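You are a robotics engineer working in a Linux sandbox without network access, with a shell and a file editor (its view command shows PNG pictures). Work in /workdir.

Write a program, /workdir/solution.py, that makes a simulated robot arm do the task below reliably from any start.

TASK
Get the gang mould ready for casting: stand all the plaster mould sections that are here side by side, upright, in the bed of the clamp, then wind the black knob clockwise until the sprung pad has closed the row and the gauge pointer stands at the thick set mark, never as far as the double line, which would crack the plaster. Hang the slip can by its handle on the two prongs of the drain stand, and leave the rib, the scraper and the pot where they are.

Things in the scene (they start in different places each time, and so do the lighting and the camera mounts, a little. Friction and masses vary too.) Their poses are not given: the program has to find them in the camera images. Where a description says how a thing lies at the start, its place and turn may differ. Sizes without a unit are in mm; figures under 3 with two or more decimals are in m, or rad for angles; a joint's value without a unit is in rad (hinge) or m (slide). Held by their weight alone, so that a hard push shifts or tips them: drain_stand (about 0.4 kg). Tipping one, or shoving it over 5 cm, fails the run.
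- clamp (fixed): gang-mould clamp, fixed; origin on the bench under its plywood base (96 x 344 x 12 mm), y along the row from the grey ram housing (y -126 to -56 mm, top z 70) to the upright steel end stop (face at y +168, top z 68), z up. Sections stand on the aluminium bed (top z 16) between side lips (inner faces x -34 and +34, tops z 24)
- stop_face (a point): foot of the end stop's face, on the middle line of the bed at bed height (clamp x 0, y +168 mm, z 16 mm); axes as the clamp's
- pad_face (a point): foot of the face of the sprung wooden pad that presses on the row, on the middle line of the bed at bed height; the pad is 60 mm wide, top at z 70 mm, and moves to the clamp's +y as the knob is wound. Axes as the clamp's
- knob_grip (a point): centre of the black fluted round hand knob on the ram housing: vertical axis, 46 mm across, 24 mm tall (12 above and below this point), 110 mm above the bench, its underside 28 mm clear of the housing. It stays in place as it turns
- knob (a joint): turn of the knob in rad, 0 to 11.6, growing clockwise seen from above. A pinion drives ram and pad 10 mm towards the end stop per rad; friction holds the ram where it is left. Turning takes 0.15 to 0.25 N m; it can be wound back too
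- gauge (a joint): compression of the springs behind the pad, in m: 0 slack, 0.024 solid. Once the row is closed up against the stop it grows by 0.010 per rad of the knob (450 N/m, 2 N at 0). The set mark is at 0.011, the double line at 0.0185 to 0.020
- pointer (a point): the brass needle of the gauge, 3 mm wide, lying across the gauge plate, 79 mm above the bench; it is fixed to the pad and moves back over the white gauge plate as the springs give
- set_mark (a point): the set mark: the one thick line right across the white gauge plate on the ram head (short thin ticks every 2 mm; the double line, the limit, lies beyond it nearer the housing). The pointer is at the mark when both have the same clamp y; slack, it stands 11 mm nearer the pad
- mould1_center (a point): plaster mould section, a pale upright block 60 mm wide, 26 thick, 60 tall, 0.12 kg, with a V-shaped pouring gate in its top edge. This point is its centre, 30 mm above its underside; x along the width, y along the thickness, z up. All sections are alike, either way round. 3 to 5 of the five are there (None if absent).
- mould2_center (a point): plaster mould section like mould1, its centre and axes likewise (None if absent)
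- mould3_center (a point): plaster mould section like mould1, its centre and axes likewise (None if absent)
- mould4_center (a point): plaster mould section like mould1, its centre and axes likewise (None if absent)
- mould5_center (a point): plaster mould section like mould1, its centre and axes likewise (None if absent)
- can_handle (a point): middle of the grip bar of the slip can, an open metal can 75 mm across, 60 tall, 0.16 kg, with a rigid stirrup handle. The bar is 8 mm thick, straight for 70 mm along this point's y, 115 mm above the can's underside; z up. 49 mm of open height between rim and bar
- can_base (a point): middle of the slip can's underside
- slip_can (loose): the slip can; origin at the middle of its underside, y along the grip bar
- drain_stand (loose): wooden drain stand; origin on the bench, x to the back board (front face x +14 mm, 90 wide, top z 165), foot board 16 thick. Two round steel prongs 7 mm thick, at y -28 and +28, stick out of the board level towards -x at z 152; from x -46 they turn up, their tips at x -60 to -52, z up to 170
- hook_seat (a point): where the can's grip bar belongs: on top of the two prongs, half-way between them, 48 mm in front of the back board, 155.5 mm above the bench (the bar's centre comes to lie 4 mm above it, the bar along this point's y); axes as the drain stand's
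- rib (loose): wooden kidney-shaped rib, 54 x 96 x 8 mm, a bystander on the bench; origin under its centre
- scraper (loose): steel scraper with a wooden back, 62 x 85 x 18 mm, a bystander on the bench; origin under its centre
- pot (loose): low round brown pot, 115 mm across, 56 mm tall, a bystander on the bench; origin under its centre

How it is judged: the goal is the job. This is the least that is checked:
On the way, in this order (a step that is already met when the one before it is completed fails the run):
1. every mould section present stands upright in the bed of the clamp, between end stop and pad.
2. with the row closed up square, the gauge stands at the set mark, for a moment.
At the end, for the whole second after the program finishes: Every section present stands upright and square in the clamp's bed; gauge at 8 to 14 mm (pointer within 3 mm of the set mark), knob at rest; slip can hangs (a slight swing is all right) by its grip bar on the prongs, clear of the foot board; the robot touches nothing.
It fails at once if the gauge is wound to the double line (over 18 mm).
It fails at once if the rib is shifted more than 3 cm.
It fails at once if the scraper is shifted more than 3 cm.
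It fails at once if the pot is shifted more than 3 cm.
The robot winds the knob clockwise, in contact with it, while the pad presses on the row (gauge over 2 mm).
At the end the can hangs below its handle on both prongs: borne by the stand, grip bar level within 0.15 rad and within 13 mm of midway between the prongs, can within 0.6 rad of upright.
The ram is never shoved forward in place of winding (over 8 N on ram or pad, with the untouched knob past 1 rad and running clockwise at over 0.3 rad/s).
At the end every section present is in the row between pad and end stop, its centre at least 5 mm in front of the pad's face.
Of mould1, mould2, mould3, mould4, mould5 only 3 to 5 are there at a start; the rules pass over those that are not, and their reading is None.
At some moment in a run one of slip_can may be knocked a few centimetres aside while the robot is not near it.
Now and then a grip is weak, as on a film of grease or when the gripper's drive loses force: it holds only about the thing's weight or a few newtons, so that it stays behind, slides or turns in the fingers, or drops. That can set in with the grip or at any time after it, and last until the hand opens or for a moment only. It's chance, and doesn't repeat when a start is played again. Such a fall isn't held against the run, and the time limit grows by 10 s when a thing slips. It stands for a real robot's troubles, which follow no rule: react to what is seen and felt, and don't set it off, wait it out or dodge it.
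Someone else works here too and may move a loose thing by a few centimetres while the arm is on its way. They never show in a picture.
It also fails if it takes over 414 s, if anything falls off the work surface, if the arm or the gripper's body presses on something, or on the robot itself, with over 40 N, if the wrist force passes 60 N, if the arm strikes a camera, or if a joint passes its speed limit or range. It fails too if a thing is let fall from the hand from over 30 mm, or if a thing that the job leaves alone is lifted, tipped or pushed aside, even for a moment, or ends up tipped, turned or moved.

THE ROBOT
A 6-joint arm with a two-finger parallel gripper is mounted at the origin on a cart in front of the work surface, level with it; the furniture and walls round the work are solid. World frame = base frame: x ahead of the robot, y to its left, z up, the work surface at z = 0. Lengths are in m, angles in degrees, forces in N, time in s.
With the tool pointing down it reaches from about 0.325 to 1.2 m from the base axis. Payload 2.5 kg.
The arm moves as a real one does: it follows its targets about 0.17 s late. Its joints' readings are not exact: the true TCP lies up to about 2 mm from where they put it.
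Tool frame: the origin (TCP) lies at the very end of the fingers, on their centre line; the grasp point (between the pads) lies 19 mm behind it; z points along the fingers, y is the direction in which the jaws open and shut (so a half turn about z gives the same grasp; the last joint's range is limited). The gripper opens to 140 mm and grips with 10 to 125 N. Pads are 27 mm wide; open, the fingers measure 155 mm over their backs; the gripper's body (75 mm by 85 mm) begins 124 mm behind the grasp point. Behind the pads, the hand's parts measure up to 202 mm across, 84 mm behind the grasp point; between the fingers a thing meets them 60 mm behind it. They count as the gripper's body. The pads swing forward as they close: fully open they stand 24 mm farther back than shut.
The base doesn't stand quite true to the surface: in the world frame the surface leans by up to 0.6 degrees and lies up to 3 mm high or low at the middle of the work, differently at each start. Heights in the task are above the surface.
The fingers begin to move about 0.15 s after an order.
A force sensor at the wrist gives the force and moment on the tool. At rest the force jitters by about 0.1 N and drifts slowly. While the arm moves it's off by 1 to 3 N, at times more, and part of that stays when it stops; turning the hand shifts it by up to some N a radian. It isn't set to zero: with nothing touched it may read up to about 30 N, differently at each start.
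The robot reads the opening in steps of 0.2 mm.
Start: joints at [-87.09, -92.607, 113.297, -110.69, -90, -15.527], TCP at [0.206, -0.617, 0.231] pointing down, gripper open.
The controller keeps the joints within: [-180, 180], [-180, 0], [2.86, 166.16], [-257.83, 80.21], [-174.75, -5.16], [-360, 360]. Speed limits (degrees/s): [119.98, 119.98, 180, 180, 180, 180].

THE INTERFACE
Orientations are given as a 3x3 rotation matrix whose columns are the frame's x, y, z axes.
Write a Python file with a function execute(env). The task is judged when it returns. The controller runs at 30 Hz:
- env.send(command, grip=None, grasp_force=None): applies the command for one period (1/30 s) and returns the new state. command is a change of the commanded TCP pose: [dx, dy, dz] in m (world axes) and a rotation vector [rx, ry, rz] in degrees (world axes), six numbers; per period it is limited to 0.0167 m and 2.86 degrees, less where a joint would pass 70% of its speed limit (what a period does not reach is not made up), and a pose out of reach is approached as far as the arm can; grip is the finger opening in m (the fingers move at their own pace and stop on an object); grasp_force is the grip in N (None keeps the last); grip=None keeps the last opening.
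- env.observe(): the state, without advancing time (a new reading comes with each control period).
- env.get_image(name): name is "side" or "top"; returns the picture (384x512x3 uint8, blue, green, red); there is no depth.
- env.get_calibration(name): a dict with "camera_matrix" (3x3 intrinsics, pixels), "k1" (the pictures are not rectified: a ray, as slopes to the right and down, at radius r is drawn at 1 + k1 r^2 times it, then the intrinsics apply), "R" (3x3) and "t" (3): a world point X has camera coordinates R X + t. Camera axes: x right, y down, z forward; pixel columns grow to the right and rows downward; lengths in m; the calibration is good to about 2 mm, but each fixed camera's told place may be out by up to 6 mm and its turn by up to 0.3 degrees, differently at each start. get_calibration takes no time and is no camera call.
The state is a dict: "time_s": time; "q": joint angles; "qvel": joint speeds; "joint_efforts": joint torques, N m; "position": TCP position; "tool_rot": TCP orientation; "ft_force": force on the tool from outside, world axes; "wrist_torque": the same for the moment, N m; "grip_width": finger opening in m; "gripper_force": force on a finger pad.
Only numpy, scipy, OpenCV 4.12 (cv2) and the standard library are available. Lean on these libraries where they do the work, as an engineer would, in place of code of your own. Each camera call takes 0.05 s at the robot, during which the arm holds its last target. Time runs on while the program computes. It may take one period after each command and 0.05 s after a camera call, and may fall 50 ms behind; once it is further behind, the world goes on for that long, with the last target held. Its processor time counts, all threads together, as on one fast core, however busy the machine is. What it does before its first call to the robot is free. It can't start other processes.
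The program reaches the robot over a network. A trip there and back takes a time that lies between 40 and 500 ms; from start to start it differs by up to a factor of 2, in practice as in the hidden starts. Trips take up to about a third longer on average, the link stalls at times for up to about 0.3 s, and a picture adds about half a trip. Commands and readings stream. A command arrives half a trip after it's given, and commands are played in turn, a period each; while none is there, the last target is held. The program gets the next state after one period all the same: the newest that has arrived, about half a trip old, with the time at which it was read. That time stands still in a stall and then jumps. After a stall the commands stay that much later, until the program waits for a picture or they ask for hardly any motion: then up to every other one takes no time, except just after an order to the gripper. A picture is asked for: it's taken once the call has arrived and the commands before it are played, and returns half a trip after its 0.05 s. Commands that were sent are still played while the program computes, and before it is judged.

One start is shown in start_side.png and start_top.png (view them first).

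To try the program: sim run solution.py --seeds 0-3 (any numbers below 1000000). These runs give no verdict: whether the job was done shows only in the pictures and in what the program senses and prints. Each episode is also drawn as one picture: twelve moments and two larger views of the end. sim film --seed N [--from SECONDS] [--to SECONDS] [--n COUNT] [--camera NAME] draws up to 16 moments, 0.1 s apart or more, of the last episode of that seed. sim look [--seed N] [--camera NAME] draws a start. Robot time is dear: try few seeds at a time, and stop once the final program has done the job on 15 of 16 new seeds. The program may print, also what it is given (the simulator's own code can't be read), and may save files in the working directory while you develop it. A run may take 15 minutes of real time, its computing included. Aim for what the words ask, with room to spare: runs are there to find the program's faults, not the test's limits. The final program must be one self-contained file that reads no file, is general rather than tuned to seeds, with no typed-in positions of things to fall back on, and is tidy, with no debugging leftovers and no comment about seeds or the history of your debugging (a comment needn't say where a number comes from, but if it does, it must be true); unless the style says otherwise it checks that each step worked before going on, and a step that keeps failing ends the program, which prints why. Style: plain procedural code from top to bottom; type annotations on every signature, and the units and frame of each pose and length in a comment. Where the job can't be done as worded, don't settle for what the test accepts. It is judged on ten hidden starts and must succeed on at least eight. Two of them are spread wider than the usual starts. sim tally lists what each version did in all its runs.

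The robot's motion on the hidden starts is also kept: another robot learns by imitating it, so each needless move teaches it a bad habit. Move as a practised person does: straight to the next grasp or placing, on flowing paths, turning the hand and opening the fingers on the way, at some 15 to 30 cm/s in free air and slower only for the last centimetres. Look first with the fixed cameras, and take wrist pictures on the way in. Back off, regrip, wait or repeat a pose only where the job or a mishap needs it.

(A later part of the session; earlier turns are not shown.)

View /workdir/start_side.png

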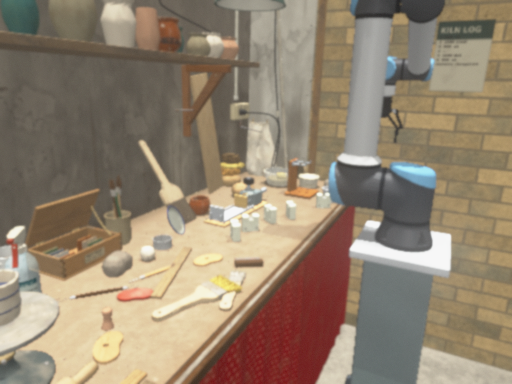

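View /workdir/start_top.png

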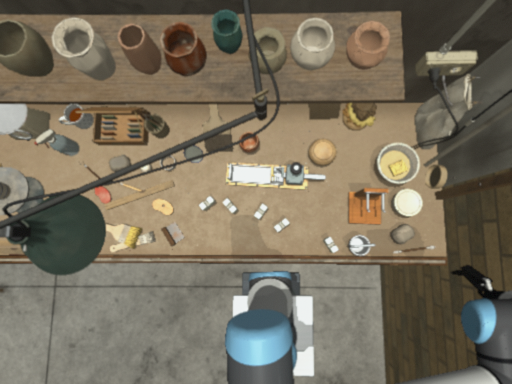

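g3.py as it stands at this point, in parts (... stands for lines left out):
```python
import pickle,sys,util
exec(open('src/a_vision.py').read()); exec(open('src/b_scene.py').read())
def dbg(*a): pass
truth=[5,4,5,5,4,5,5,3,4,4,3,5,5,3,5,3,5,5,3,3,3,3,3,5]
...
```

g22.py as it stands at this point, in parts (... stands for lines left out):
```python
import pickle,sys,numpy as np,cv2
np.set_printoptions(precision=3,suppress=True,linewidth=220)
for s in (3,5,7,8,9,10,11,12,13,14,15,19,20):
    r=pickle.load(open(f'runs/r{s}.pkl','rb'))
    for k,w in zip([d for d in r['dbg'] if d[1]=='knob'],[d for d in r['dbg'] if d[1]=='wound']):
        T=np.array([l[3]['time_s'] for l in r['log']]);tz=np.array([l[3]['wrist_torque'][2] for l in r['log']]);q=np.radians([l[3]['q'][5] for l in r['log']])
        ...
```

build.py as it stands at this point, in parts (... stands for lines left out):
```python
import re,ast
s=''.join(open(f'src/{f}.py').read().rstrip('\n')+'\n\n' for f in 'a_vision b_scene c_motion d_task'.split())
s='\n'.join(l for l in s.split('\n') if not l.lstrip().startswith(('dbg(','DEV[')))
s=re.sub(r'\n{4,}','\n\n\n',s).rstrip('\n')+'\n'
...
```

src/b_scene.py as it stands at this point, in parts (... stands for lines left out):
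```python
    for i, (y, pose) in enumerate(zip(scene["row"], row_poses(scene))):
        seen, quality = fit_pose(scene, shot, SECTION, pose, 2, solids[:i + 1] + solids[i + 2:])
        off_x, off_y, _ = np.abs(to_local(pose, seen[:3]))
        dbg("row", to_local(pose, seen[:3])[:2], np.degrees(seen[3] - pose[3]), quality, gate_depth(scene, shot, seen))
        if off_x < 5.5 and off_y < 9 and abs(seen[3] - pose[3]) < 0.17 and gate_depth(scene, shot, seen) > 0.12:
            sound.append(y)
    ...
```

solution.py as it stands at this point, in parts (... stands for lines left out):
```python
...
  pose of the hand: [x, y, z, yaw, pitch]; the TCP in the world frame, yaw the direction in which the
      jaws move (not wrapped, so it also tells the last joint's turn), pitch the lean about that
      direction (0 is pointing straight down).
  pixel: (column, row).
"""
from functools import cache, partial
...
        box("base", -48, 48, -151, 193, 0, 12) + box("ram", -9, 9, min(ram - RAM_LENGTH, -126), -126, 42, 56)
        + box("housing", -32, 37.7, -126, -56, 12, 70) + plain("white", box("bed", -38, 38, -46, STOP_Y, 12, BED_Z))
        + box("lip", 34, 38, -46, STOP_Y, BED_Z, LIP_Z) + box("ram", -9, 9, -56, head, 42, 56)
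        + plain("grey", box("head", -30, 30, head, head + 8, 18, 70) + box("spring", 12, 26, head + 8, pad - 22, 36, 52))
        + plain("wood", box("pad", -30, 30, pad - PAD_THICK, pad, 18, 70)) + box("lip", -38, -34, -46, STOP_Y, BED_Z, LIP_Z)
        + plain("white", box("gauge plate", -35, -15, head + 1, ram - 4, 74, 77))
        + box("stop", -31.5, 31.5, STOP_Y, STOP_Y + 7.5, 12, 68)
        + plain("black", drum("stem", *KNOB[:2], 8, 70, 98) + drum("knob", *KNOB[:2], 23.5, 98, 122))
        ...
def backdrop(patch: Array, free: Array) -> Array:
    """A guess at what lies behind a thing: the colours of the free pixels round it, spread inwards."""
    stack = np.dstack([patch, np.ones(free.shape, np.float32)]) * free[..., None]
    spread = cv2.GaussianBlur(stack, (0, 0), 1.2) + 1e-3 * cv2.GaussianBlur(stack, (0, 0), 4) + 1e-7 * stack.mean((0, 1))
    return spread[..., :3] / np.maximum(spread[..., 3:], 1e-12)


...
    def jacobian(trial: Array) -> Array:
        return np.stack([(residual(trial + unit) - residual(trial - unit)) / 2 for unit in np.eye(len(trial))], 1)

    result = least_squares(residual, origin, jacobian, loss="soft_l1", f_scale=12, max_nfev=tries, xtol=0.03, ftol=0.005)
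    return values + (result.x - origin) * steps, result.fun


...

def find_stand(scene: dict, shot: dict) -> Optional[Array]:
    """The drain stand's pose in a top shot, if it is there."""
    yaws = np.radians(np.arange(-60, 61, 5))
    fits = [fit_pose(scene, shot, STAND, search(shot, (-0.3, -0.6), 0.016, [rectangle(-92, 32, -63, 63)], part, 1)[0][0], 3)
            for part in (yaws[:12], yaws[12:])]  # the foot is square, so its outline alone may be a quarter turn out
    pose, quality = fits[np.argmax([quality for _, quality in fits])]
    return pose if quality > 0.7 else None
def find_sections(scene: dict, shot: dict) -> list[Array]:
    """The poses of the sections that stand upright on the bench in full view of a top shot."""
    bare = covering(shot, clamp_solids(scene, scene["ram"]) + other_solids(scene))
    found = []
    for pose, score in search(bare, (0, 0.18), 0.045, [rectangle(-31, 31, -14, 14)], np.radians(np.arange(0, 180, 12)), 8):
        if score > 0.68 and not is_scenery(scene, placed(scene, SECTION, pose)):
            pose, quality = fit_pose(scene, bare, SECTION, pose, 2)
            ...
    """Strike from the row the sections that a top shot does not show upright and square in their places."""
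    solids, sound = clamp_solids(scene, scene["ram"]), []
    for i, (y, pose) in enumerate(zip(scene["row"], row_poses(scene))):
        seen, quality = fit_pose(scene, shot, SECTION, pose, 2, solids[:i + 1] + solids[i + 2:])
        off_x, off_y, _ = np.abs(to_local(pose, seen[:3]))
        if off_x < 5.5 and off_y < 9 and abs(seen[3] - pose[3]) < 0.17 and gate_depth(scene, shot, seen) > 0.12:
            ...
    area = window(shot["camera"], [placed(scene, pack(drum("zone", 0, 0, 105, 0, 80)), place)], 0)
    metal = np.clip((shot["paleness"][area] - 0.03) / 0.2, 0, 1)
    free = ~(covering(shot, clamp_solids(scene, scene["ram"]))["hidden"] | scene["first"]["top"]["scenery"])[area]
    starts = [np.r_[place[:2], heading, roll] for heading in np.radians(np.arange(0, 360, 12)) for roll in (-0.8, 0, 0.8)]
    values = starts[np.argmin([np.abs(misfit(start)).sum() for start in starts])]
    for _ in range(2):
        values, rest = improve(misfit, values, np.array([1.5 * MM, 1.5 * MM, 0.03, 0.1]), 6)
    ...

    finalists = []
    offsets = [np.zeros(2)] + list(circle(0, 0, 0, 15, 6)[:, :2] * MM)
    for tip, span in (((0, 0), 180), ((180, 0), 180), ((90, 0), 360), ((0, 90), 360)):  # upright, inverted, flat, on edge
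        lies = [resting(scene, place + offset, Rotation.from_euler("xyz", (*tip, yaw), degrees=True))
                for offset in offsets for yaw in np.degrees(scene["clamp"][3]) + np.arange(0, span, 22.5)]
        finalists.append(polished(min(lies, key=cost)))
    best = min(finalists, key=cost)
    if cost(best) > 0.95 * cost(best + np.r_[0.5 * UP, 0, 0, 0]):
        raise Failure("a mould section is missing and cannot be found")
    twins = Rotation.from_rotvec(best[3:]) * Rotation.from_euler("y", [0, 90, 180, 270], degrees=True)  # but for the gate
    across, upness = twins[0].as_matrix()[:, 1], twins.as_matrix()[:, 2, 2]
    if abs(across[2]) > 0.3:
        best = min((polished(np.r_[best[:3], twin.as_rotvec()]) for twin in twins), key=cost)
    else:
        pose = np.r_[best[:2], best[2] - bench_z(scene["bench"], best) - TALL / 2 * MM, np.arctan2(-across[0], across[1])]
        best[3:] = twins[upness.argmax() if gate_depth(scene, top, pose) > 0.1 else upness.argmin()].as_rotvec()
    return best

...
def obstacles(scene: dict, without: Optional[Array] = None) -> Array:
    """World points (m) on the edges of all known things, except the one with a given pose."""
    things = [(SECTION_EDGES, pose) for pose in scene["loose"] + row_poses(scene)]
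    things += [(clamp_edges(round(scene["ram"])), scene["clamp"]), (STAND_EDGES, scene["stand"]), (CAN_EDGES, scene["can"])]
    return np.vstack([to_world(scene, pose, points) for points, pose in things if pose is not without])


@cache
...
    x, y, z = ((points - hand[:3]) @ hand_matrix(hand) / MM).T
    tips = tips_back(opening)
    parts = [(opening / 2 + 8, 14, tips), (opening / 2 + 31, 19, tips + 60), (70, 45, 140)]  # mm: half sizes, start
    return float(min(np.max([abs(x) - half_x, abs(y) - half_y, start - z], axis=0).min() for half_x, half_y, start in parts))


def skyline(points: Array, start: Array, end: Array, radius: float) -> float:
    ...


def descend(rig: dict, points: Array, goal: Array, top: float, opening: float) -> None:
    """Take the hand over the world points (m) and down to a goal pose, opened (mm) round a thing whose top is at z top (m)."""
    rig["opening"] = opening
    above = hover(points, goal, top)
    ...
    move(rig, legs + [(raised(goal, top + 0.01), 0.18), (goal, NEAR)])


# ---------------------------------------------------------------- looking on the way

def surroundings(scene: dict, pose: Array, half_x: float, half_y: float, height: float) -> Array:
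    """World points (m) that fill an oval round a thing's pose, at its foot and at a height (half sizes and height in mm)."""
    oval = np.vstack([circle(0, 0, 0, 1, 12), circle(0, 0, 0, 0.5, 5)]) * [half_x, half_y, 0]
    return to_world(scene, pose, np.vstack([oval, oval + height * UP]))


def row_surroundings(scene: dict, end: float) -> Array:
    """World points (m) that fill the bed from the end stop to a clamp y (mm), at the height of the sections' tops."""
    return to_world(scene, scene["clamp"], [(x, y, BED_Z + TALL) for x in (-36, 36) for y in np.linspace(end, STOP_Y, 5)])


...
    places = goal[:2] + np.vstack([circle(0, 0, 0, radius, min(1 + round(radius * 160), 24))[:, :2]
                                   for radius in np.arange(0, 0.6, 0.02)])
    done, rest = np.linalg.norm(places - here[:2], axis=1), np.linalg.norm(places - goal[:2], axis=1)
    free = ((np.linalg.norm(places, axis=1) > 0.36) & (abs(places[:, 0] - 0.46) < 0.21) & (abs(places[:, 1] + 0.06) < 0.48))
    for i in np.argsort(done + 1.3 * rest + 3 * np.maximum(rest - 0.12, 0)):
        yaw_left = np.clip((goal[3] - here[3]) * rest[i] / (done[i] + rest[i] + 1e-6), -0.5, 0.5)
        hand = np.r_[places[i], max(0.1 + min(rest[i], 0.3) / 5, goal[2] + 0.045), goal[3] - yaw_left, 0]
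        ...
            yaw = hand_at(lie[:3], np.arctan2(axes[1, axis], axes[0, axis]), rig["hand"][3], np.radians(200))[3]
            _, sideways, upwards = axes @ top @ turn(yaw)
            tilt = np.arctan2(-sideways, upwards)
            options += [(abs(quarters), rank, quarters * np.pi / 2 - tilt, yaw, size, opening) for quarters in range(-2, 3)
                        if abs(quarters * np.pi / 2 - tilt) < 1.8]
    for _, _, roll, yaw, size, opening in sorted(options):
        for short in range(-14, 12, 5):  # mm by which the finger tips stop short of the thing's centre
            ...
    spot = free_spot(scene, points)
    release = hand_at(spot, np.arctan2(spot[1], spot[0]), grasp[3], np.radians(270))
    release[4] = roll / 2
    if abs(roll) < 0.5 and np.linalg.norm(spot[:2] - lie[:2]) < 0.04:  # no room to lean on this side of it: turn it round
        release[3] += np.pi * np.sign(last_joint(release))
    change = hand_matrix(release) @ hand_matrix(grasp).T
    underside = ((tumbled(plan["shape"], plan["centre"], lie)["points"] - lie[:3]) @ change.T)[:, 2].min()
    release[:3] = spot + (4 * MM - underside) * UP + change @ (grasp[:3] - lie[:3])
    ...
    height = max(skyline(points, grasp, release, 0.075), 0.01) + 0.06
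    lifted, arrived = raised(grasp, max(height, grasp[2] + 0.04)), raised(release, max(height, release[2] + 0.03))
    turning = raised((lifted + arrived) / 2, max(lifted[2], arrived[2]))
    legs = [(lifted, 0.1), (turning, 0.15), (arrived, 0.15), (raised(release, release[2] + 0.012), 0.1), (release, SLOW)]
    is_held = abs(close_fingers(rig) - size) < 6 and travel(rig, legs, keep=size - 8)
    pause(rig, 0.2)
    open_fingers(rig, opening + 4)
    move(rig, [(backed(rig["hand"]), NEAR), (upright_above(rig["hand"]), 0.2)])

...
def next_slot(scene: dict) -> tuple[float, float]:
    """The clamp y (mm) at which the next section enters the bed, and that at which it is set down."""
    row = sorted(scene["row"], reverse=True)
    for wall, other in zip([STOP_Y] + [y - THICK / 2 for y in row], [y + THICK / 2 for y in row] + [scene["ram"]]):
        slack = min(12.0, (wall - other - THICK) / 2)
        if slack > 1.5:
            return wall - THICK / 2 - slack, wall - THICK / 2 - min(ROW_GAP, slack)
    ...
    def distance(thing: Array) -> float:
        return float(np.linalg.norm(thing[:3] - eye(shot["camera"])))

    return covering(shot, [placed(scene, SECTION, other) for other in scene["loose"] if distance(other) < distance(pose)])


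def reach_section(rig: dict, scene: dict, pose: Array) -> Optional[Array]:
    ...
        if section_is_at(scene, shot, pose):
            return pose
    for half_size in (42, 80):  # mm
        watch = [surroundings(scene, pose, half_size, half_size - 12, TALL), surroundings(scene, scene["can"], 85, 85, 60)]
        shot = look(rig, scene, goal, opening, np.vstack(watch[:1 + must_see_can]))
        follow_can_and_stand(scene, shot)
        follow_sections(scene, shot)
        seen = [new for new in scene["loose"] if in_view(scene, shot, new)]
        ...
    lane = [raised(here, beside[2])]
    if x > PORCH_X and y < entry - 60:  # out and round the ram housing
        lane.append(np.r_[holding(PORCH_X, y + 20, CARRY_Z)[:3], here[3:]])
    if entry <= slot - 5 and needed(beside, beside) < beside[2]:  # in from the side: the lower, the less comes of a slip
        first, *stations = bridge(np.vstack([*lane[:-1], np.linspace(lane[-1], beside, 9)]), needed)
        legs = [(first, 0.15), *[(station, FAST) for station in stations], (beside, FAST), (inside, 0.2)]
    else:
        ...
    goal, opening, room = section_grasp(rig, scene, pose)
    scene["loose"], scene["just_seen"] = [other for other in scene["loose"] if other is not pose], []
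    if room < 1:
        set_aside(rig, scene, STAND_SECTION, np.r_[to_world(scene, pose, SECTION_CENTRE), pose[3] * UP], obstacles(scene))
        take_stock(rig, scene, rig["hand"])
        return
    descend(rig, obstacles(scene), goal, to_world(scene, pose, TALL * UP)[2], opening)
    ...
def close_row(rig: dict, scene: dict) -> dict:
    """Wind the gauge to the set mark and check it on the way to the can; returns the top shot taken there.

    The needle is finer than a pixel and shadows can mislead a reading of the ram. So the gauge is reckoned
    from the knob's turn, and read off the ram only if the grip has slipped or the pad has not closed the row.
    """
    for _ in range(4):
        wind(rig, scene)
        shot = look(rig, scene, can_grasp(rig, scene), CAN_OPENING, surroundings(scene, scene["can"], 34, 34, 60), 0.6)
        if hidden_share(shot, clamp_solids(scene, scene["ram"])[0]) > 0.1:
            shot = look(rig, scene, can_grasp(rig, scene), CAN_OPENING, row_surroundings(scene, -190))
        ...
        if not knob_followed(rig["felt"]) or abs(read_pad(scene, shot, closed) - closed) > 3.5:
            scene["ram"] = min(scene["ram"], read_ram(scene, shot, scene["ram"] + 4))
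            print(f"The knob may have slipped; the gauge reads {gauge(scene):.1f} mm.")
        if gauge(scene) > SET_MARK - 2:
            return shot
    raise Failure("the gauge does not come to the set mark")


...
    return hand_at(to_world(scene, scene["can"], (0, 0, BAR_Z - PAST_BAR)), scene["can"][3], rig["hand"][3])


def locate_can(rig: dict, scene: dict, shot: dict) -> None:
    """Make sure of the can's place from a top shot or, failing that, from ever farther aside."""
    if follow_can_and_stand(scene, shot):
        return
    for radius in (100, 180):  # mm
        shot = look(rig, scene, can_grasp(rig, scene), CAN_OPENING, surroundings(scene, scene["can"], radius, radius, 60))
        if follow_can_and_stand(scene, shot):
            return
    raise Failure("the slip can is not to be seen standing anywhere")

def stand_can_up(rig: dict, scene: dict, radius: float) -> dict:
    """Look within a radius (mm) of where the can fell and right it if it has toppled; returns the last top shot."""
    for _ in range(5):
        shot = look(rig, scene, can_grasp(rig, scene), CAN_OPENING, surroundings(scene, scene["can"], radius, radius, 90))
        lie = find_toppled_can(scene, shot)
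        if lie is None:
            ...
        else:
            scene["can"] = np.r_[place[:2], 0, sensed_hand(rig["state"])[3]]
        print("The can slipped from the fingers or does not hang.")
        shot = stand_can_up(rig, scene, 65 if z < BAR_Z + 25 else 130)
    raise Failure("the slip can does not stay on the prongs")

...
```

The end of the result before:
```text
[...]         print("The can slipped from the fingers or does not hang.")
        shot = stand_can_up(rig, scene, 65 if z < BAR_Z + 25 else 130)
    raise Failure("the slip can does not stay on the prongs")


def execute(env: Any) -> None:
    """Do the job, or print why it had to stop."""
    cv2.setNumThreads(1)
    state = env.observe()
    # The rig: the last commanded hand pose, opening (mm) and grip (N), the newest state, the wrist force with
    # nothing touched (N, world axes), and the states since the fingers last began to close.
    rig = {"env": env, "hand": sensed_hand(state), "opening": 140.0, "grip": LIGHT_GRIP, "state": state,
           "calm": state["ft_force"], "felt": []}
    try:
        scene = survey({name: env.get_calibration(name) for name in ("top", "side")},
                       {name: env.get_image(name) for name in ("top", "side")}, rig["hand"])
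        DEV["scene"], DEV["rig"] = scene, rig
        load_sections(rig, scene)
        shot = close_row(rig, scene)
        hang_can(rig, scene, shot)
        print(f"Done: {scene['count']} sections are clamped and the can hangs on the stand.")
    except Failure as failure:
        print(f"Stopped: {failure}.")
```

```bash
cd /workdir && export OMP_NUM_THREADS=1 OPENBLAS_NUM_THREADS=1; cat > sd.py <<'E'
import pickle,sys,numpy as np
exec(open('src/a_vision.py').read())
np.set_printoptions(precision=1,suppress=True,linewidth=220)
ims=[]
for s in sys.argv[1:]:
    r=pickle.load(open(f'runs/r{s}.pkl','rb'));sc=r['scene'];L=r['log']
    T=np.array([l[3]['time_s'] for l in L]);F=np.array([l[3]['ft_force'] for l in L]);P=np.array([l[3]['position'] for l in L]);G=np.array([l[3]['grip_width'] for l in L])
    loc=to_local(sc['clamp'],P)
    inb=(abs(loc[:,0])<6)&(loc[:,1]>30)&(loc[:,2]<66)&(G<.062)&(G>.055)
    idx=np.flatnonzero(inb);out=[]
    for g in np.split(idx,np.flatnonzero(np.diff(idx)>30)+1):
        if len(g): f=F[g]-F[g[0]];out.append((round(float(loc[g[-1],0]),1),np.round(f[np.linalg.norm(f,axis=1).argmax()]).astype(int).tolist()))
    print(s,out,'rows',[round(float(d[2][0]),1) for d in r['dbg'] if d[1]=='row'][-sc['count']:])
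    p=[p for p in r['pics'] if p['name']=='top'][-2]
    g=np.stack(np.meshgrid(np.arange(-55,55,.4),np.arange(190,10,-.4),76),-1)[:,:,0]
    o=cv2.remap(p['image'],project(sc['cameras']['top'],to_world(sc,sc['clamp'],g)).astype(np.float32),None,cv2.INTER_CUBIC)
    for x in (-30,0,30): cv2.line(o,(int((x+55)/.4),0),(int((x+55)/.4),40),(0,0,255))
    ims.append(o)
cv2.imwrite('m.png',np.hstack(ims))
E
python3 sd.py 21 13 16 17 19 20 23 12 14
```

View /workdir/m.png

```text
21 [(-0.0, [-8, -17, 21]), (-0.4, [0, 0, 0]), (-0.1, [-1, -1, 0]), (-0.1, [1, -1, -1])] rows [4.8, 0.3, 0.0]
13 [(0.2, [-1, -6, 1]), (0.2, [-1, 1, 0]), (0.1, [-1, 1, 0])] rows [1.2, 0.2, 0.0]
16 [(-0.5, [0, 0, 0]), (-0.3, [-1, 1, -1]), (-0.1, [-2, 1, 0]), (-0.1, [-2, 0, 1]), (-0.2, [-2, 0, 0]), (-0.1, [-1, 0, -1])] rows [0.4, 0.6, 0.5, 1.1, 0.8]
17 [(-0.5, [0, 0, 0]), (0.1, [0, 0, 0]), (-0.0, [0, 1, -1]), (-0.1, [-1, 1, -1]), (-0.1, [-1, -1, 1]), (0.1, [-2, 0, -1]), (0.1, [-2, -1, -1])] rows [0.5, 0.5, 0.0, 0.2, 0.0]
19 [(-0.2, [-4, -8, 6]), (-0.3, [-2, 0, -1]), (-0.1, [0, 0, 0]), (-0.6, [-1, 0, -1])] rows [0.7, 0.2, 0.2]
20 [(-0.7, [-2, -8, 7]), (-0.8, [0, 0, -2]), (-0.8, [-1, 1, -1])] rows [-2.9, -1.2, -1.3]
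23 [(0.2, [0, 1, 0]), (-0.3, [-2, 0, -1]), (1.0, [2, 1, -18]), (-0.2, [-1, 0, -1]), (-0.1, [-1, -1, 0])] rows [0.3, -0.1, 1.4, -0.1, -0.2]
12 [(-0.1, [-2, -3, 4]), (-0.5, [-1, 0, 0]), (-0.5, [0, 1, -1]), (-0.7, [-1, -1, 0]), (-0.6, [-1, -1, 1])] rows [0.3, 0.4, 0.3, 0.0, 0.2]
14 [(-0.7, [-2, -7, 5]), (1.1, [-5, -1, 19]), (-0.2, [-2, 0, -1]), (0.0, [-1, 0, -1]), (-0.1, [0, -1, -1])] rows [-2.1, 0.6, -1.5, -0.3, -1.8]
```

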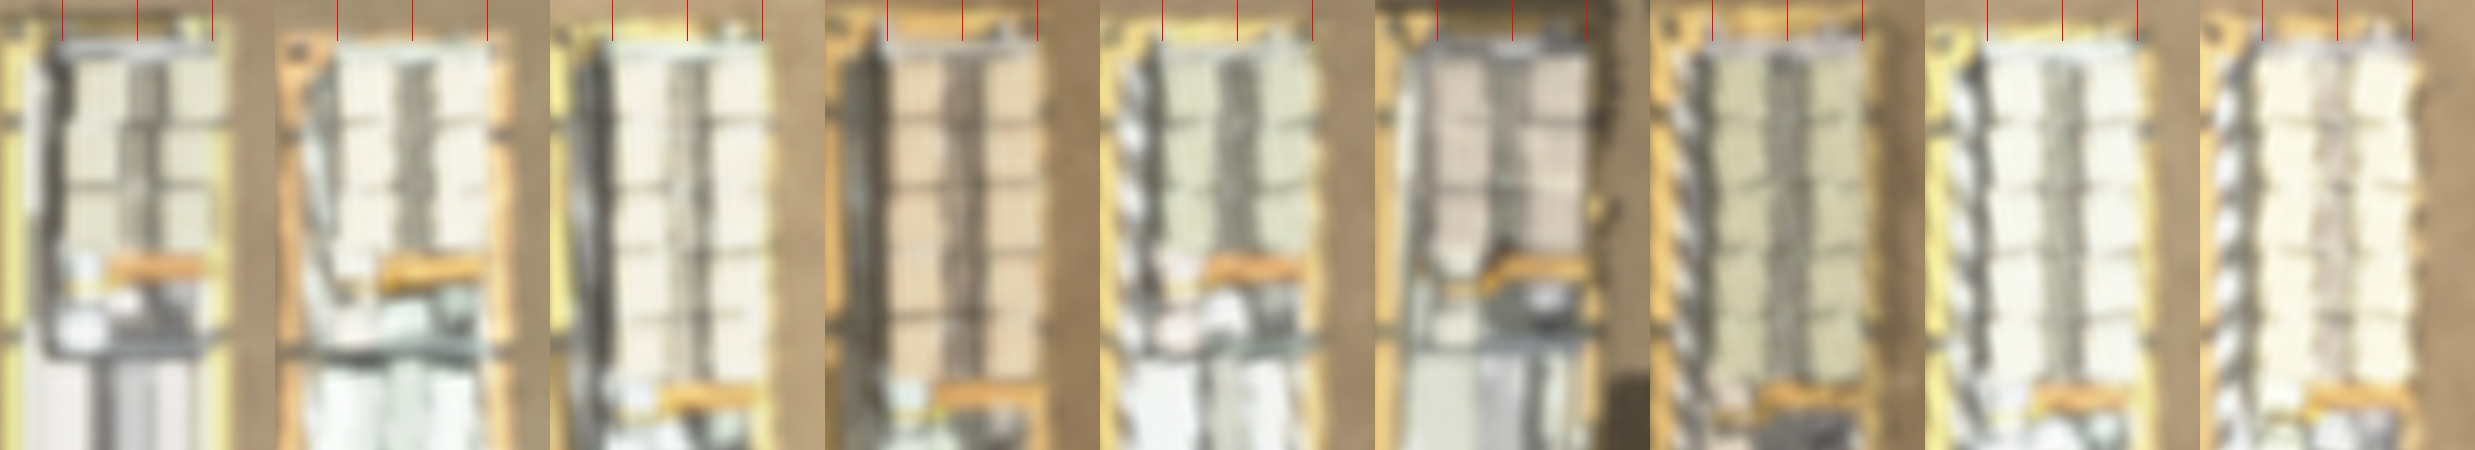

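```bash
cd /workdir && export OMP_NUM_THREADS=1 OPENBLAS_NUM_THREADS=1; python3 - <<'E'
def sub(p,a,b):
    s=open(p).read(); assert s.count(a)==1,(p,a,s.count(a)); open(p,'w').write(s.replace(a,b))
A,B,C,D=[f'src/{f}.py' for f in 'a_vision b_scene c_motion d_task'.split()]
sub(D,'''    for wall, other in zip([STOP_Y] + [y - THICK / 2 for y in row], [y + THICK / 2 for y in row] + [scene["ram"]]):
''','''    walls = [STOP_Y - 3] + [y - THICK / 2 for y in row]  # the stop, unlike a neighbour, does not give way
    for wall, other in zip(walls, [y + THICK / 2 for y in row] + [scene["ram"]]):
''')
sub(D,'''    legs = [(lifted, 0.1), (turning, 0.15), (arrived, 0.15), (raised(release, release[2] + 0.012), 0.1), (release, SLOW)]
    is_held = abs(close_fingers(rig) - size) < 6 and travel(rig, legs, keep=size - 8)
    dbg("asided", is_held, width(rig))
''','''    legs = [(lifted, 0.1), (turning, 0.15), (arrived, 0.15), (raised(release, release[2] + 0.012), 0.1)]
    if abs(close_fingers(rig) - size) > 6 or not travel(rig, legs + [(release, SLOW)], keep=size - 8):
        print("It slipped from the fingers while it was being set aside.")
''')
sub(B,'''        seen, quality = fit_pose(scene, shot, SECTION, pose, 2, solids''','''        seen, _ = fit_pose(scene, shot, SECTION, pose, 2, solids''')
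sub(B,'np.degrees(seen[3] - pose[3]), quality,','np.degrees(seen[3] - pose[3]), _,')
# long lines
sub(A,'''        + plain("grey", box("head", -30, 30, head, head + 8, 18, 70) + box("spring", 12, 26, head + 8, pad - 22, 36, 52))
        + plain("wood", box("pad", -30, 30, pad - PAD_THICK, pad, 18, 70)) + box("lip", -38, -34, -46, STOP_Y, BED_Z, LIP_Z)
''','''        + plain("grey", box("head", -30, 30, head, head + 8, 18, 70))
        + plain("grey", box("spring", 12, 26, head + 8, pad - 22, 36, 52))
        + plain("wood", box("pad", -30, 30, pad - PAD_THICK, pad, 18, 70))
        + box("lip", -38, -34, -46, STOP_Y, BED_Z, LIP_Z)
''')
sub(A,'''    spread = cv2.GaussianBlur(stack, (0, 0), 1.2) + 1e-3 * cv2.GaussianBlur(stack, (0, 0), 4) + 1e-7 * stack.mean((0, 1))
''','''    near, far = cv2.GaussianBlur(stack, (0, 0), 1.2), cv2.GaussianBlur(stack, (0, 0), 4)
    spread = near + 1e-3 * far + 1e-7 * stack.mean((0, 1))
''')
sub(A,'f_scale=12, max_nfev=tries, xtol=0.03, ftol=0.005)','f_scale=12,\n                           max_nfev=tries, xtol=0.03, ftol=0.005)')
sub(B,'''    yaws = np.radians(np.arange(-60, 61, 5))
    fits = [fit_pose(scene, shot, STAND, search(shot, (-0.3, -0.6), 0.016, [rectangle(-92, 32, -63, 63)], part, 1)[0][0], 3)
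''','''    yaws, foot = np.radians(np.arange(-60, 61, 5)), rectangle(-92, 32, -63, 63)
    fits = [fit_pose(scene, shot, STAND, search(shot, (-0.3, -0.6), 0.016, [foot], part, 1)[0][0], 3)
''')
sub(B,'''    found = []
    for pose, score in search(bare, (0, 0.18), 0.045, [rectangle(-31, 31, -14, 14)], np.radians(np.arange(0, 180, 12)), 8):''','''    found, yaws = [], np.radians(np.arange(0, 180, 12))
    for pose, score in search(bare, (0, 0.18), 0.045, [rectangle(-31, 31, -14, 14)], yaws, 8):''')
sub(B,'''    starts = [np.r_[place[:2], heading, roll] for heading in np.radians(np.arange(0, 360, 12)) for roll in (-0.8, 0, 0.8)]
''','''    starts = [np.r_[place[:2], angles] for angles in product(np.radians(np.arange(0, 360, 12)), (-0.8, 0, 0.8))]
''')
sub(B,'''    for tip, span in (((0, 0), 180), ((180, 0), 180), ((90, 0), 360), ((0, 90), 360)):  # upright, inverted, flat, on edge
''','''    ways = (((0, 0), 180), ((180, 0), 180), ((90, 0), 360), ((0, 90), 360))  # degrees: upright, inverted, flat, on edge
    for tip, span in ways:
''')
sub(B,'''    twins = Rotation.from_rotvec(best[3:]) * Rotation.from_euler("y", [0, 90, 180, 270], degrees=True)  # but for the gate
''','''    # Only the gate tells these four apart.
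    twins = Rotation.from_rotvec(best[3:]) * Rotation.from_euler("y", [0, 90, 180, 270], degrees=True)
''')
sub(B,'''        pose = np.r_[best[:2], best[2] - bench_z(scene["bench"], best) - TALL / 2 * MM, np.arctan2(-across[0], across[1])]
''','''        floor = best[2] - bench_z(scene["bench"], best) - TALL / 2 * MM
        pose = np.r_[best[:2], floor, np.arctan2(-across[0], across[1])]
''')
sub(C,'''    things += [(clamp_edges(round(scene["ram"])), scene["clamp"]), (STAND_EDGES, scene["stand"]), (CAN_EDGES, scene["can"])]
''','''    things += [(clamp_edges(round(scene["ram"])), scene["clamp"]), (STAND_EDGES, scene["stand"]),
               (CAN_EDGES, scene["can"])]
''')
sub(C,'''    return float(min(np.max([abs(x) - half_x, abs(y) - half_y, start - z], axis=0).min() for half_x, half_y, start in parts))
''','''    gaps = [np.max([abs(x) - half_x, abs(y) - half_y, start - z], axis=0) for half_x, half_y, start in parts]
    return float(np.min(gaps))
''')
sub(C,'''"""Take the hand over the world points (m) and down to a goal pose, opened (mm) round a thing whose top is at z top (m)."""''','''"""Take the hand over the world points (m) and down to a goal pose.

    The fingers go, at an opening (mm), round a thing whose top is at world z top (m).
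    """''')
sub(D,'''"""World points (m) that fill an oval round a thing's pose, at its foot and at a height (half sizes and height in mm)."""''','''"""World points (m) that fill an oval (half sizes in mm) round a thing's pose, at its foot and at a height (mm)."""''')
sub(D,'''    return to_world(scene, scene["clamp"], [(x, y, BED_Z + TALL) for x in (-36, 36) for y in np.linspace(end, STOP_Y, 5)])''','''    return to_world(scene, scene["clamp"], list(product((-36, 36), np.linspace(end, STOP_Y, 5), [BED_Z + TALL])))''')
sub(D,'''    free = ((np.linalg.norm(places, axis=1) > 0.36) & (abs(places[:, 0] - 0.46) < 0.21) & (abs(places[:, 1] + 0.06) < 0.48))
''','''    free = (np.linalg.norm(places, axis=1) > 0.36) & ((places > HAND_AREA[0]) & (places < HAND_AREA[1])).all(1)
''')
sub(D,'''# ---------------------------------------------------------------- looking on the way

''','''# ---------------------------------------------------------------- looking on the way

HAND_AREA = ((0.25, -0.54), (0.67, 0.42))  # m, world x and y: corners of the space in which the hand may stand aside


''')
sub(D,'''opening) for quarters in range(-2, 3)
                        if abs''','''opening)
                        for quarters in range(-2, 3) if abs''')
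sub(D,'''    if abs(roll) < 0.5 and np.linalg.norm(spot[:2] - lie[:2]) < 0.04:  # no room to lean on this side of it: turn it round
        release[3] += np.pi * np.sign(last_joint(release))
''','''    if abs(roll) < 0.5 and np.linalg.norm(spot[:2] - lie[:2]) < 0.04:
        release[3] += np.pi * np.sign(last_joint(release))  # there is no room to lean on this side: turn it round
''')
sub(D,'''    return covering(shot, [placed(scene, SECTION, other) for other in scene["loose"] if distance(other) < distance(pose)])
''','''    nearer = [other for other in scene["loose"] if distance(other) < distance(pose)]
    return covering(shot, [placed(scene, SECTION, other) for other in nearer])
''')
sub(D,'''        watch = [surroundings(scene, pose, half_size, half_size - 12, TALL), surroundings(scene, scene["can"], 85, 85, 60)]
        shot = look(rig, scene, goal, opening, np.vstack(watch[:1 + must_see_can]))
''','''        watch = surroundings(scene, pose, half_size, half_size - 12, TALL)
        if must_see_can:
            watch = np.vstack([watch, surroundings(scene, scene["can"], 85, 85, 60)])
        shot = look(rig, scene, goal, opening, watch)
''')
sub(D,'''    if entry <= slot - 5 and needed(beside, beside) < beside[2]:  # in from the side: the lower, the less comes of a slip
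''','''    if entry <= slot - 5 and needed(beside, beside) < beside[2]:  # in from the side, low, so that a slip does little
''')
sub(D,'''        set_aside(rig, scene, STAND_SECTION, np.r_[to_world(scene, pose, SECTION_CENTRE), pose[3] * UP], obstacles(scene))
''','''        lie = np.r_[to_world(scene, pose, SECTION_CENTRE), pose[3] * UP]
        set_aside(rig, scene, STAND_SECTION, lie, obstacles(scene))
''')
sub(D,'''def locate_can(''','''def look_for_can(rig: dict, scene: dict, radius: float, share: float = 1.0) -> dict:
    """Head for the can and take a top shot of a share of the space within a radius (mm) of it."""
    watch = surroundings(scene, scene["can"], radius, radius, 60)
    return look(rig, scene, can_grasp(rig, scene), CAN_OPENING, watch, share)


def locate_can(''')
sub(D,'''        shot = look(rig, scene, can_grasp(rig, scene), CAN_OPENING, surroundings(scene, scene["can"], radius, radius, 60))
        if follow_can_and_stand(scene, shot):
''','''        if follow_can_and_stand(scene, look_for_can(rig, scene, radius)):
''')
sub(D,'''look(rig, scene, can_grasp(rig, scene), CAN_OPENING, surroundings(scene, scene["can"], radius, radius, 90))''','look_for_can(rig, scene, radius)')
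sub(D,'''look(rig, scene, can_grasp(rig, scene), CAN_OPENING, surroundings(scene, scene["can"], 34, 34, 60), 0.6)''','look_for_can(rig, scene, 34, 0.6)')
sub(D,'65 if z < BAR_Z + 25 else 130','70 if z < BAR_Z + 25 else 130')
sub(D,'''        if gauge(scene) > SET_MARK - 2:
''','''        if gauge(scene) > SET_MARK - 2:
            print(f"The row is closed, with the gauge reckoned at {gauge(scene):.1f} mm.")
''') if False else None
sub(D,'The needle is finer than a pixel and shadows','The needle is only a pixel wide and shadows')
sub(A,'''  pixel: (column, row).''','''  lie of a fallen thing: its centre and its rotation vector, in the world frame.
  pixel: (column, row).''')
E
python3 build.py; sed -n '/^# -* finding the things/,/^# -* calibrating/p' solution.py
```

```text
1682 lines
# ---------------------------------------------------------------- finding the things

class Failure(Exception):
    """A step cannot be done; the message says why."""


def row_poses(scene: dict) -> list[Array]:
    """The poses of the sections in the bed."""
    return [pose_on(scene["clamp"], (0, y, BED_Z)) for y in scene["row"]]


def clamp_solids(scene: dict, ram: float) -> list[dict]:
    """The clamp with its ram at a place (mm, clamp y of the slack pad) and the sections in it, placed in the world."""
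    gauge = max(ram - (min(scene["row"], default=np.inf) - THICK / 2), 0)
    return ([placed(scene, clamp_shape(ram, gauge), scene["clamp"])]
            + [placed(scene, SECTION, pose) for pose in row_poses(scene)])


def other_solids(scene: dict) -> list[dict]:
    """The stand and the can, placed in the world."""
    return [placed(scene, STAND, scene["stand"]), placed(scene, CAN, scene["can"])]


def loose_solids(scene: dict) -> list[dict]:
    """The sections that stand on the bench, placed in the world."""
    return [placed(scene, SECTION, pose) for pose in scene["loose"]]


def is_scenery(scene: dict, solid: dict) -> bool:
    """Whether a placed shape lies mostly on something pale that was there from the start and is not the job's."""
    return "scenery" in scene["first"]["top"] and hidden_share(scene["first"]["top"], solid, "scenery") > 0.55


def find_clamp(scene: dict, shot: dict) -> Array:
    """The clamp's pose in a top shot."""
    def build(values: Array) -> list[dict]:
        return [placed(scene, clamp_shape(values[3]), np.insert(values[:3], 2, 0))]

    outline = [rectangle(-37, 37, -48, 175), rectangle(-31, 43, -127, -57), rectangle(-3, 13, -215, -126)]
    pose, _ = search(shot, (0, 0.25), 0.03, outline, np.radians(np.arange(-45, 46, 3)), 1)[0]
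    values, quality = fit(shot, build, [*pose[[0, 1, 3]], 8], [1.2 * MM, 1.2 * MM, 0.007, 1.3], 4)
    if quality < 0.6:
        raise Failure("the clamp is not to be seen")
    return np.insert(values[:3], 2, 0)


def read_ram(scene: dict, shot: dict, farthest: float) -> float:
    """The ram's place (mm, clamp y of the slack pad) in a top shot, which is short of a farthest place (mm)."""
    def cost(place: float) -> float:
        return total(misfit(clamp_solids(scene, place)))

    misfit = comparer(shot, clamp_solids(scene, 0))
    places = min(np.arange(0, farthest, 4.0), key=cost) + np.linspace(-4, 4, 13)
    costs = np.array([cost(place) for place in places])
    return float(np.average(places, weights=np.exp((costs.min() - costs) / 100)))


def clamp_profile(scene: dict, shot: dict, xs: Array, ys: Array, z: float) -> Array:
    """The colours of a shot at each of the ys, averaged over the xs, at a height z (mm, clamp frame)."""
    pixels = project(shot["camera"], to_world(scene, scene["clamp"], np.stack(np.meshgrid(xs, ys, z), -1)[:, :, 0]))
    return cv2.remap(shot["raw"], pixels.astype(np.float32), None, cv2.INTER_LINEAR).mean(1)


def read_pad(scene: dict, shot: dict, near: float) -> float:
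    """The clamp y (mm) of the pad's face, close to a given one, by the hue of its wood in a top shot."""
    ys = near + np.arange(-20, 8, 0.25)
    blue, _, red = clamp_profile(scene, shot, np.arange(0, 24), ys, 70).T
    wood = red - blue - np.percentile(red - blue, 20)
    return float(np.average(ys, weights=np.maximum(wood - wood.max() / 2, 1e-6))) + PAD_THICK / 2


def read_tail(scene: dict, shot: dict, near: float) -> float:
    """The ram's place (mm, clamp y of the slack pad), close to a given one, by where its tail ends in a top shot."""
    places = near + np.arange(-12, 12, 0.25)
    blue, _, red = clamp_profile(scene, shot, np.arange(-6, 6), places - RAM_LENGTH, 56).T
    steel = blue - red * shot["bench"][0] / shot["bench"][2]
    share = (steel - steel[:16].mean()) / (steel[-16:].mean() - steel[:16].mean())
    return float(places[-1] - 0.25 * share.sum())


def find_stand(scene: dict, shot: dict) -> Optional[Array]:
    """The drain stand's pose in a top shot, if it is there."""
    yaws, foot = np.radians(np.arange(-60, 61, 5)), rectangle(-92, 32, -63, 63)
    fits = [fit_pose(scene, shot, STAND, search(shot, (-0.3, -0.6), 0.016, [foot], part, 1)[0][0], 3)
            for part in (yaws[:12], yaws[12:])]  # the foot is square, so its outline alone may be a quarter turn out
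    pose, quality = fits[np.argmax([quality for _, quality in fits])]
    return pose if quality > 0.7 else None


def fit_can(scene: dict, shot: dict, pose: Array) -> tuple[Array, float]:
    """The can's pose and the match's quality, from a rough place. The handle is faint, so its last yaw is preferred."""
    yaws = np.radians(np.arange(0, 180, 7.5))
    doubt = 1 + 0.1 * (abs(wrap_half(yaws - scene["can"][3])) > 0.3) if "can" in scene else 1
    for _ in range(2):
        trials = [placed(scene, CAN, np.r_[pose[:3], yaw]) for yaw in yaws]
        misfit = comparer(shot, trials[::3])
        costs = np.array([np.abs(misfit([trial])).sum() for trial in trials]) * doubt
        pose, quality = fit_pose(scene, shot, CAN, np.r_[pose[:3], yaws[costs.argmin()]], 2)
    return pose, quality


def can_places(scene: dict, shot: dict) -> list[tuple[Array, float]]:
    """Rough poses, with scores, of pale things of the can's size in a top shot; on the bench or on the stand's foot."""
    shot = covering(shot, clamp_solids(scene, scene["ram"]))
    scenery = scene["first"]["top"].get("scenery", False)  # such as the floor, which the can may overhang
    shot["paleness"] = np.where(scenery, np.minimum(shot["paleness"], 0.16), shot["paleness"])
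    places = []
    for pose, score in search(shot, (0.1, 0.35), 0.05, [circle(0, 0, 0, 38)[:, :2]], [0], 4):
        x, y, _ = to_local(scene["stand"], pose[:3])
        pose[2] = 16 * MM if -92 < x < 14 and abs(y) < 63 else 0
        score += 0.12 * ("can" in scene and np.linalg.norm(pose[:2] - scene["can"][:2]) < 0.1)
        if score > 0.62 and not is_scenery(scene, placed(scene, CAN, pose)):
            places.append((pose, score))
    return places


def find_can(scene: dict, shot: dict) -> Optional[Array]:
    """The pose of the can, if a top shot shows it standing in full view."""
    for pose, score in can_places(scene, shot):
        if hidden_share(shot, placed(scene, CAN, pose)) > 0.15:
            return None
        pose, quality = fit_can(scene, shot, pose)
        if score + quality > 1.45 and pale_share(shot, placed(scene, CAN, pose), 0.12) > 0.85:
            return pose if hidden_share(shot, placed(scene, CAN, pose)) < 0.1 else None
    return None


def can_is_at(scene: dict, shot: dict, pose: Array, tolerance: float) -> bool:
    """Whether a top shot, which may show only part of it, has the can within a tolerance (m) of a pose."""
    solid, centre = placed(scene, CAN, pose), to_world(scene, pose, (0, 0, 60))
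    if pale_share(shot, solid, 0.15) < 0.85:
        return False
    pixel, _ = fit_pixel(shot, solid, centre)
    shift = unproject(shot["camera"], scene["bench"], pixel[None], pose[2] + 60 * MM)[0] - centre
    return np.linalg.norm(shift) < tolerance


def follow_can_and_stand(scene: dict, shot: dict) -> bool:
    """Follow the stand and the can if a top shot shows them moved; returns whether it makes sure of the can's place."""
    if hidden_share(shot, placed(scene, STAND, scene["stand"])) < 0.3:
        stand = find_stand(scene, shot)
        if stand is not None and np.linalg.norm(stand[:2] - scene["stand"][:2]) > 4 * MM:
            scene["stand"] = stand
    can = find_can(scene, shot)
    if can is None:
        return can_is_at(scene, shot, scene["can"], 4 * MM)
    if np.linalg.norm(can[:2] - scene["can"][:2]) > 3 * MM or abs(wrap_half(can[3] - scene["can"][3])) > 0.2:
        scene["can"] = can
    return True


def gate_depth(scene: dict, shot: dict, pose: Array) -> float:
    """How much darker the pouring gate of an upright section is than its top on either side, as a share."""
    points = [(x, y, z) for x, z in ((-20, 60), (20, 60), (-6.5, 53), (6.5, 53)) for y in (-5, 0, 5)]
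    pixels = project(shot["camera"], to_world(scene, pose, points)).astype(np.float32)
    shades = cv2.remap(shot["raw"], pixels[None], None, cv2.INTER_LINEAR).reshape(4, -1).mean(1)
    return float(1 - shades[2:].min() / shades[:2].mean())


def find_sections(scene: dict, shot: dict) -> list[Array]:
    """The poses of the sections that stand upright on the bench in full view of a top shot."""
    bare = covering(shot, clamp_solids(scene, scene["ram"]) + other_solids(scene))
    found, yaws = [], np.radians(np.arange(0, 180, 12))
    for pose, score in search(bare, (0, 0.18), 0.045, [rectangle(-31, 31, -14, 14)], yaws, 8):
        if score > 0.68 and not is_scenery(scene, placed(scene, SECTION, pose)):
            pose, quality = fit_pose(scene, bare, SECTION, pose, 2)
            gate = gate_depth(scene, shot, pose)
            is_new = all(np.linalg.norm(pose[:2] - other[:2]) > 20 * MM for other in found)
            if is_new and gate > 0.12 and score + quality > 1.66 and in_view(scene, shot, pose):
                found.append(pose)
    return found


def in_view(scene: dict, shot: dict, pose: Array) -> bool:
    """Whether the arm leaves a section at a pose free in a top shot."""
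    return hidden_share(shot, placed(scene, SECTION, pose)) < 0.05


def section_is_at(scene: dict, shot: dict, pose: Array) -> bool:
    """Whether a side shot, taken with the hand above it, has a section at a pose."""
    solid, centre = placed(scene, SECTION, pose), to_world(scene, pose, SECTION_CENTRE)
    pixel, quality = fit_pixel(shot, solid, centre)
    miss = pixel - project(shot["camera"], centre) + [0, 0.25]  # in the hand's shadow it seems a little higher
    return quality > 0.75 and np.linalg.norm(miss) < 0.9 and pale_share(shot, solid, 0.09) > 0.94


def follow_sections(scene: dict, shot: dict) -> None:
    """Bring the list of loose sections up to date with a top shot."""
    found, unseen = find_sections(scene, shot), []
    for old in scene["loose"]:
        gaps = [np.linalg.norm(old[:2] - new[:2]) for new in found] + [np.inf]
        if min(gaps) < 3 * MM:
            new = found[np.argmin(gaps)]
            new += np.r_[old[:3] - new[:3], wrap_half(old[3] - new[3])] / 2
        elif min(gaps) > 45 * MM and not in_view(scene, shot, old):
            unseen.append(old)
    scene["loose"], scene["just_seen"] = found + unseen, found


def check_row(scene: dict, shot: dict) -> None:
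    """Strike from the row the sections that a top shot does not show upright and square in their places."""
    solids, sound = clamp_solids(scene, scene["ram"]), []
    for i, (y, pose) in enumerate(zip(scene["row"], row_poses(scene))):
        seen, _ = fit_pose(scene, shot, SECTION, pose, 2, solids[:i + 1] + solids[i + 2:])
        off_x, off_y, _ = np.abs(to_local(pose, seen[:3]))
        if off_x < 5.5 and off_y < 9 and abs(seen[3] - pose[3]) < 0.17 and gate_depth(scene, shot, seen) > 0.12:
            sound.append(y)
    scene["row"] = sound


def survey(told: dict, images: dict, hand: Array) -> dict:
    """Build the scene from the calibrations as told and the first pictures, taken with the open hand at a pose.

    The scene holds the poses of "clamp", "stand", "can" and the "loose" sections, the clamp y (mm) of
    the sections in the "row" and of the slack pad ("ram"), and the calibration with its evidence.
    """
    told = {name: {**told[name], "blur": BLUR[name]} for name in told}
    first = {name: make_shot(told[name], images[name], arm_balls(hand, 140)) for name in told}
    scene = {"told": told, "cameras": told, "errors": np.zeros(15), "bench": np.zeros(3), "first": first,
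             "marks": [], "ties": [], "row": [], "just_seen": []}
    top = first["top"]
    scene["clamp"] = find_clamp(scene, top)
    ram = read_ram(scene, top, 40)
    scene["ram"] = np.median([ram, read_pad(scene, top, ram), read_tail(scene, top, ram)])
    scene["stand"] = find_stand(scene, top)
    if scene["stand"] is None:
        raise Failure("the drain stand is not to be seen")
    scene["can"] = find_can(scene, top)
    if scene["can"] is None:
        raise Failure("the slip can is not to be seen")
    scene["loose"] = find_sections(scene, top)
    scene["count"] = len(scene["loose"])
    if not 3 <= scene["count"] <= 5:
        raise Failure(f"{scene['count']} mould sections are to be seen, not 3 to 5")
    top["scenery"] = covering(top, loose_solids(scene) + other_solids(scene)
                              + clamp_solids(scene, scene["ram"]))["paleness"] > 0.12
    return scene


# ---------------------------------------------------------------- calibrating against the robot
```

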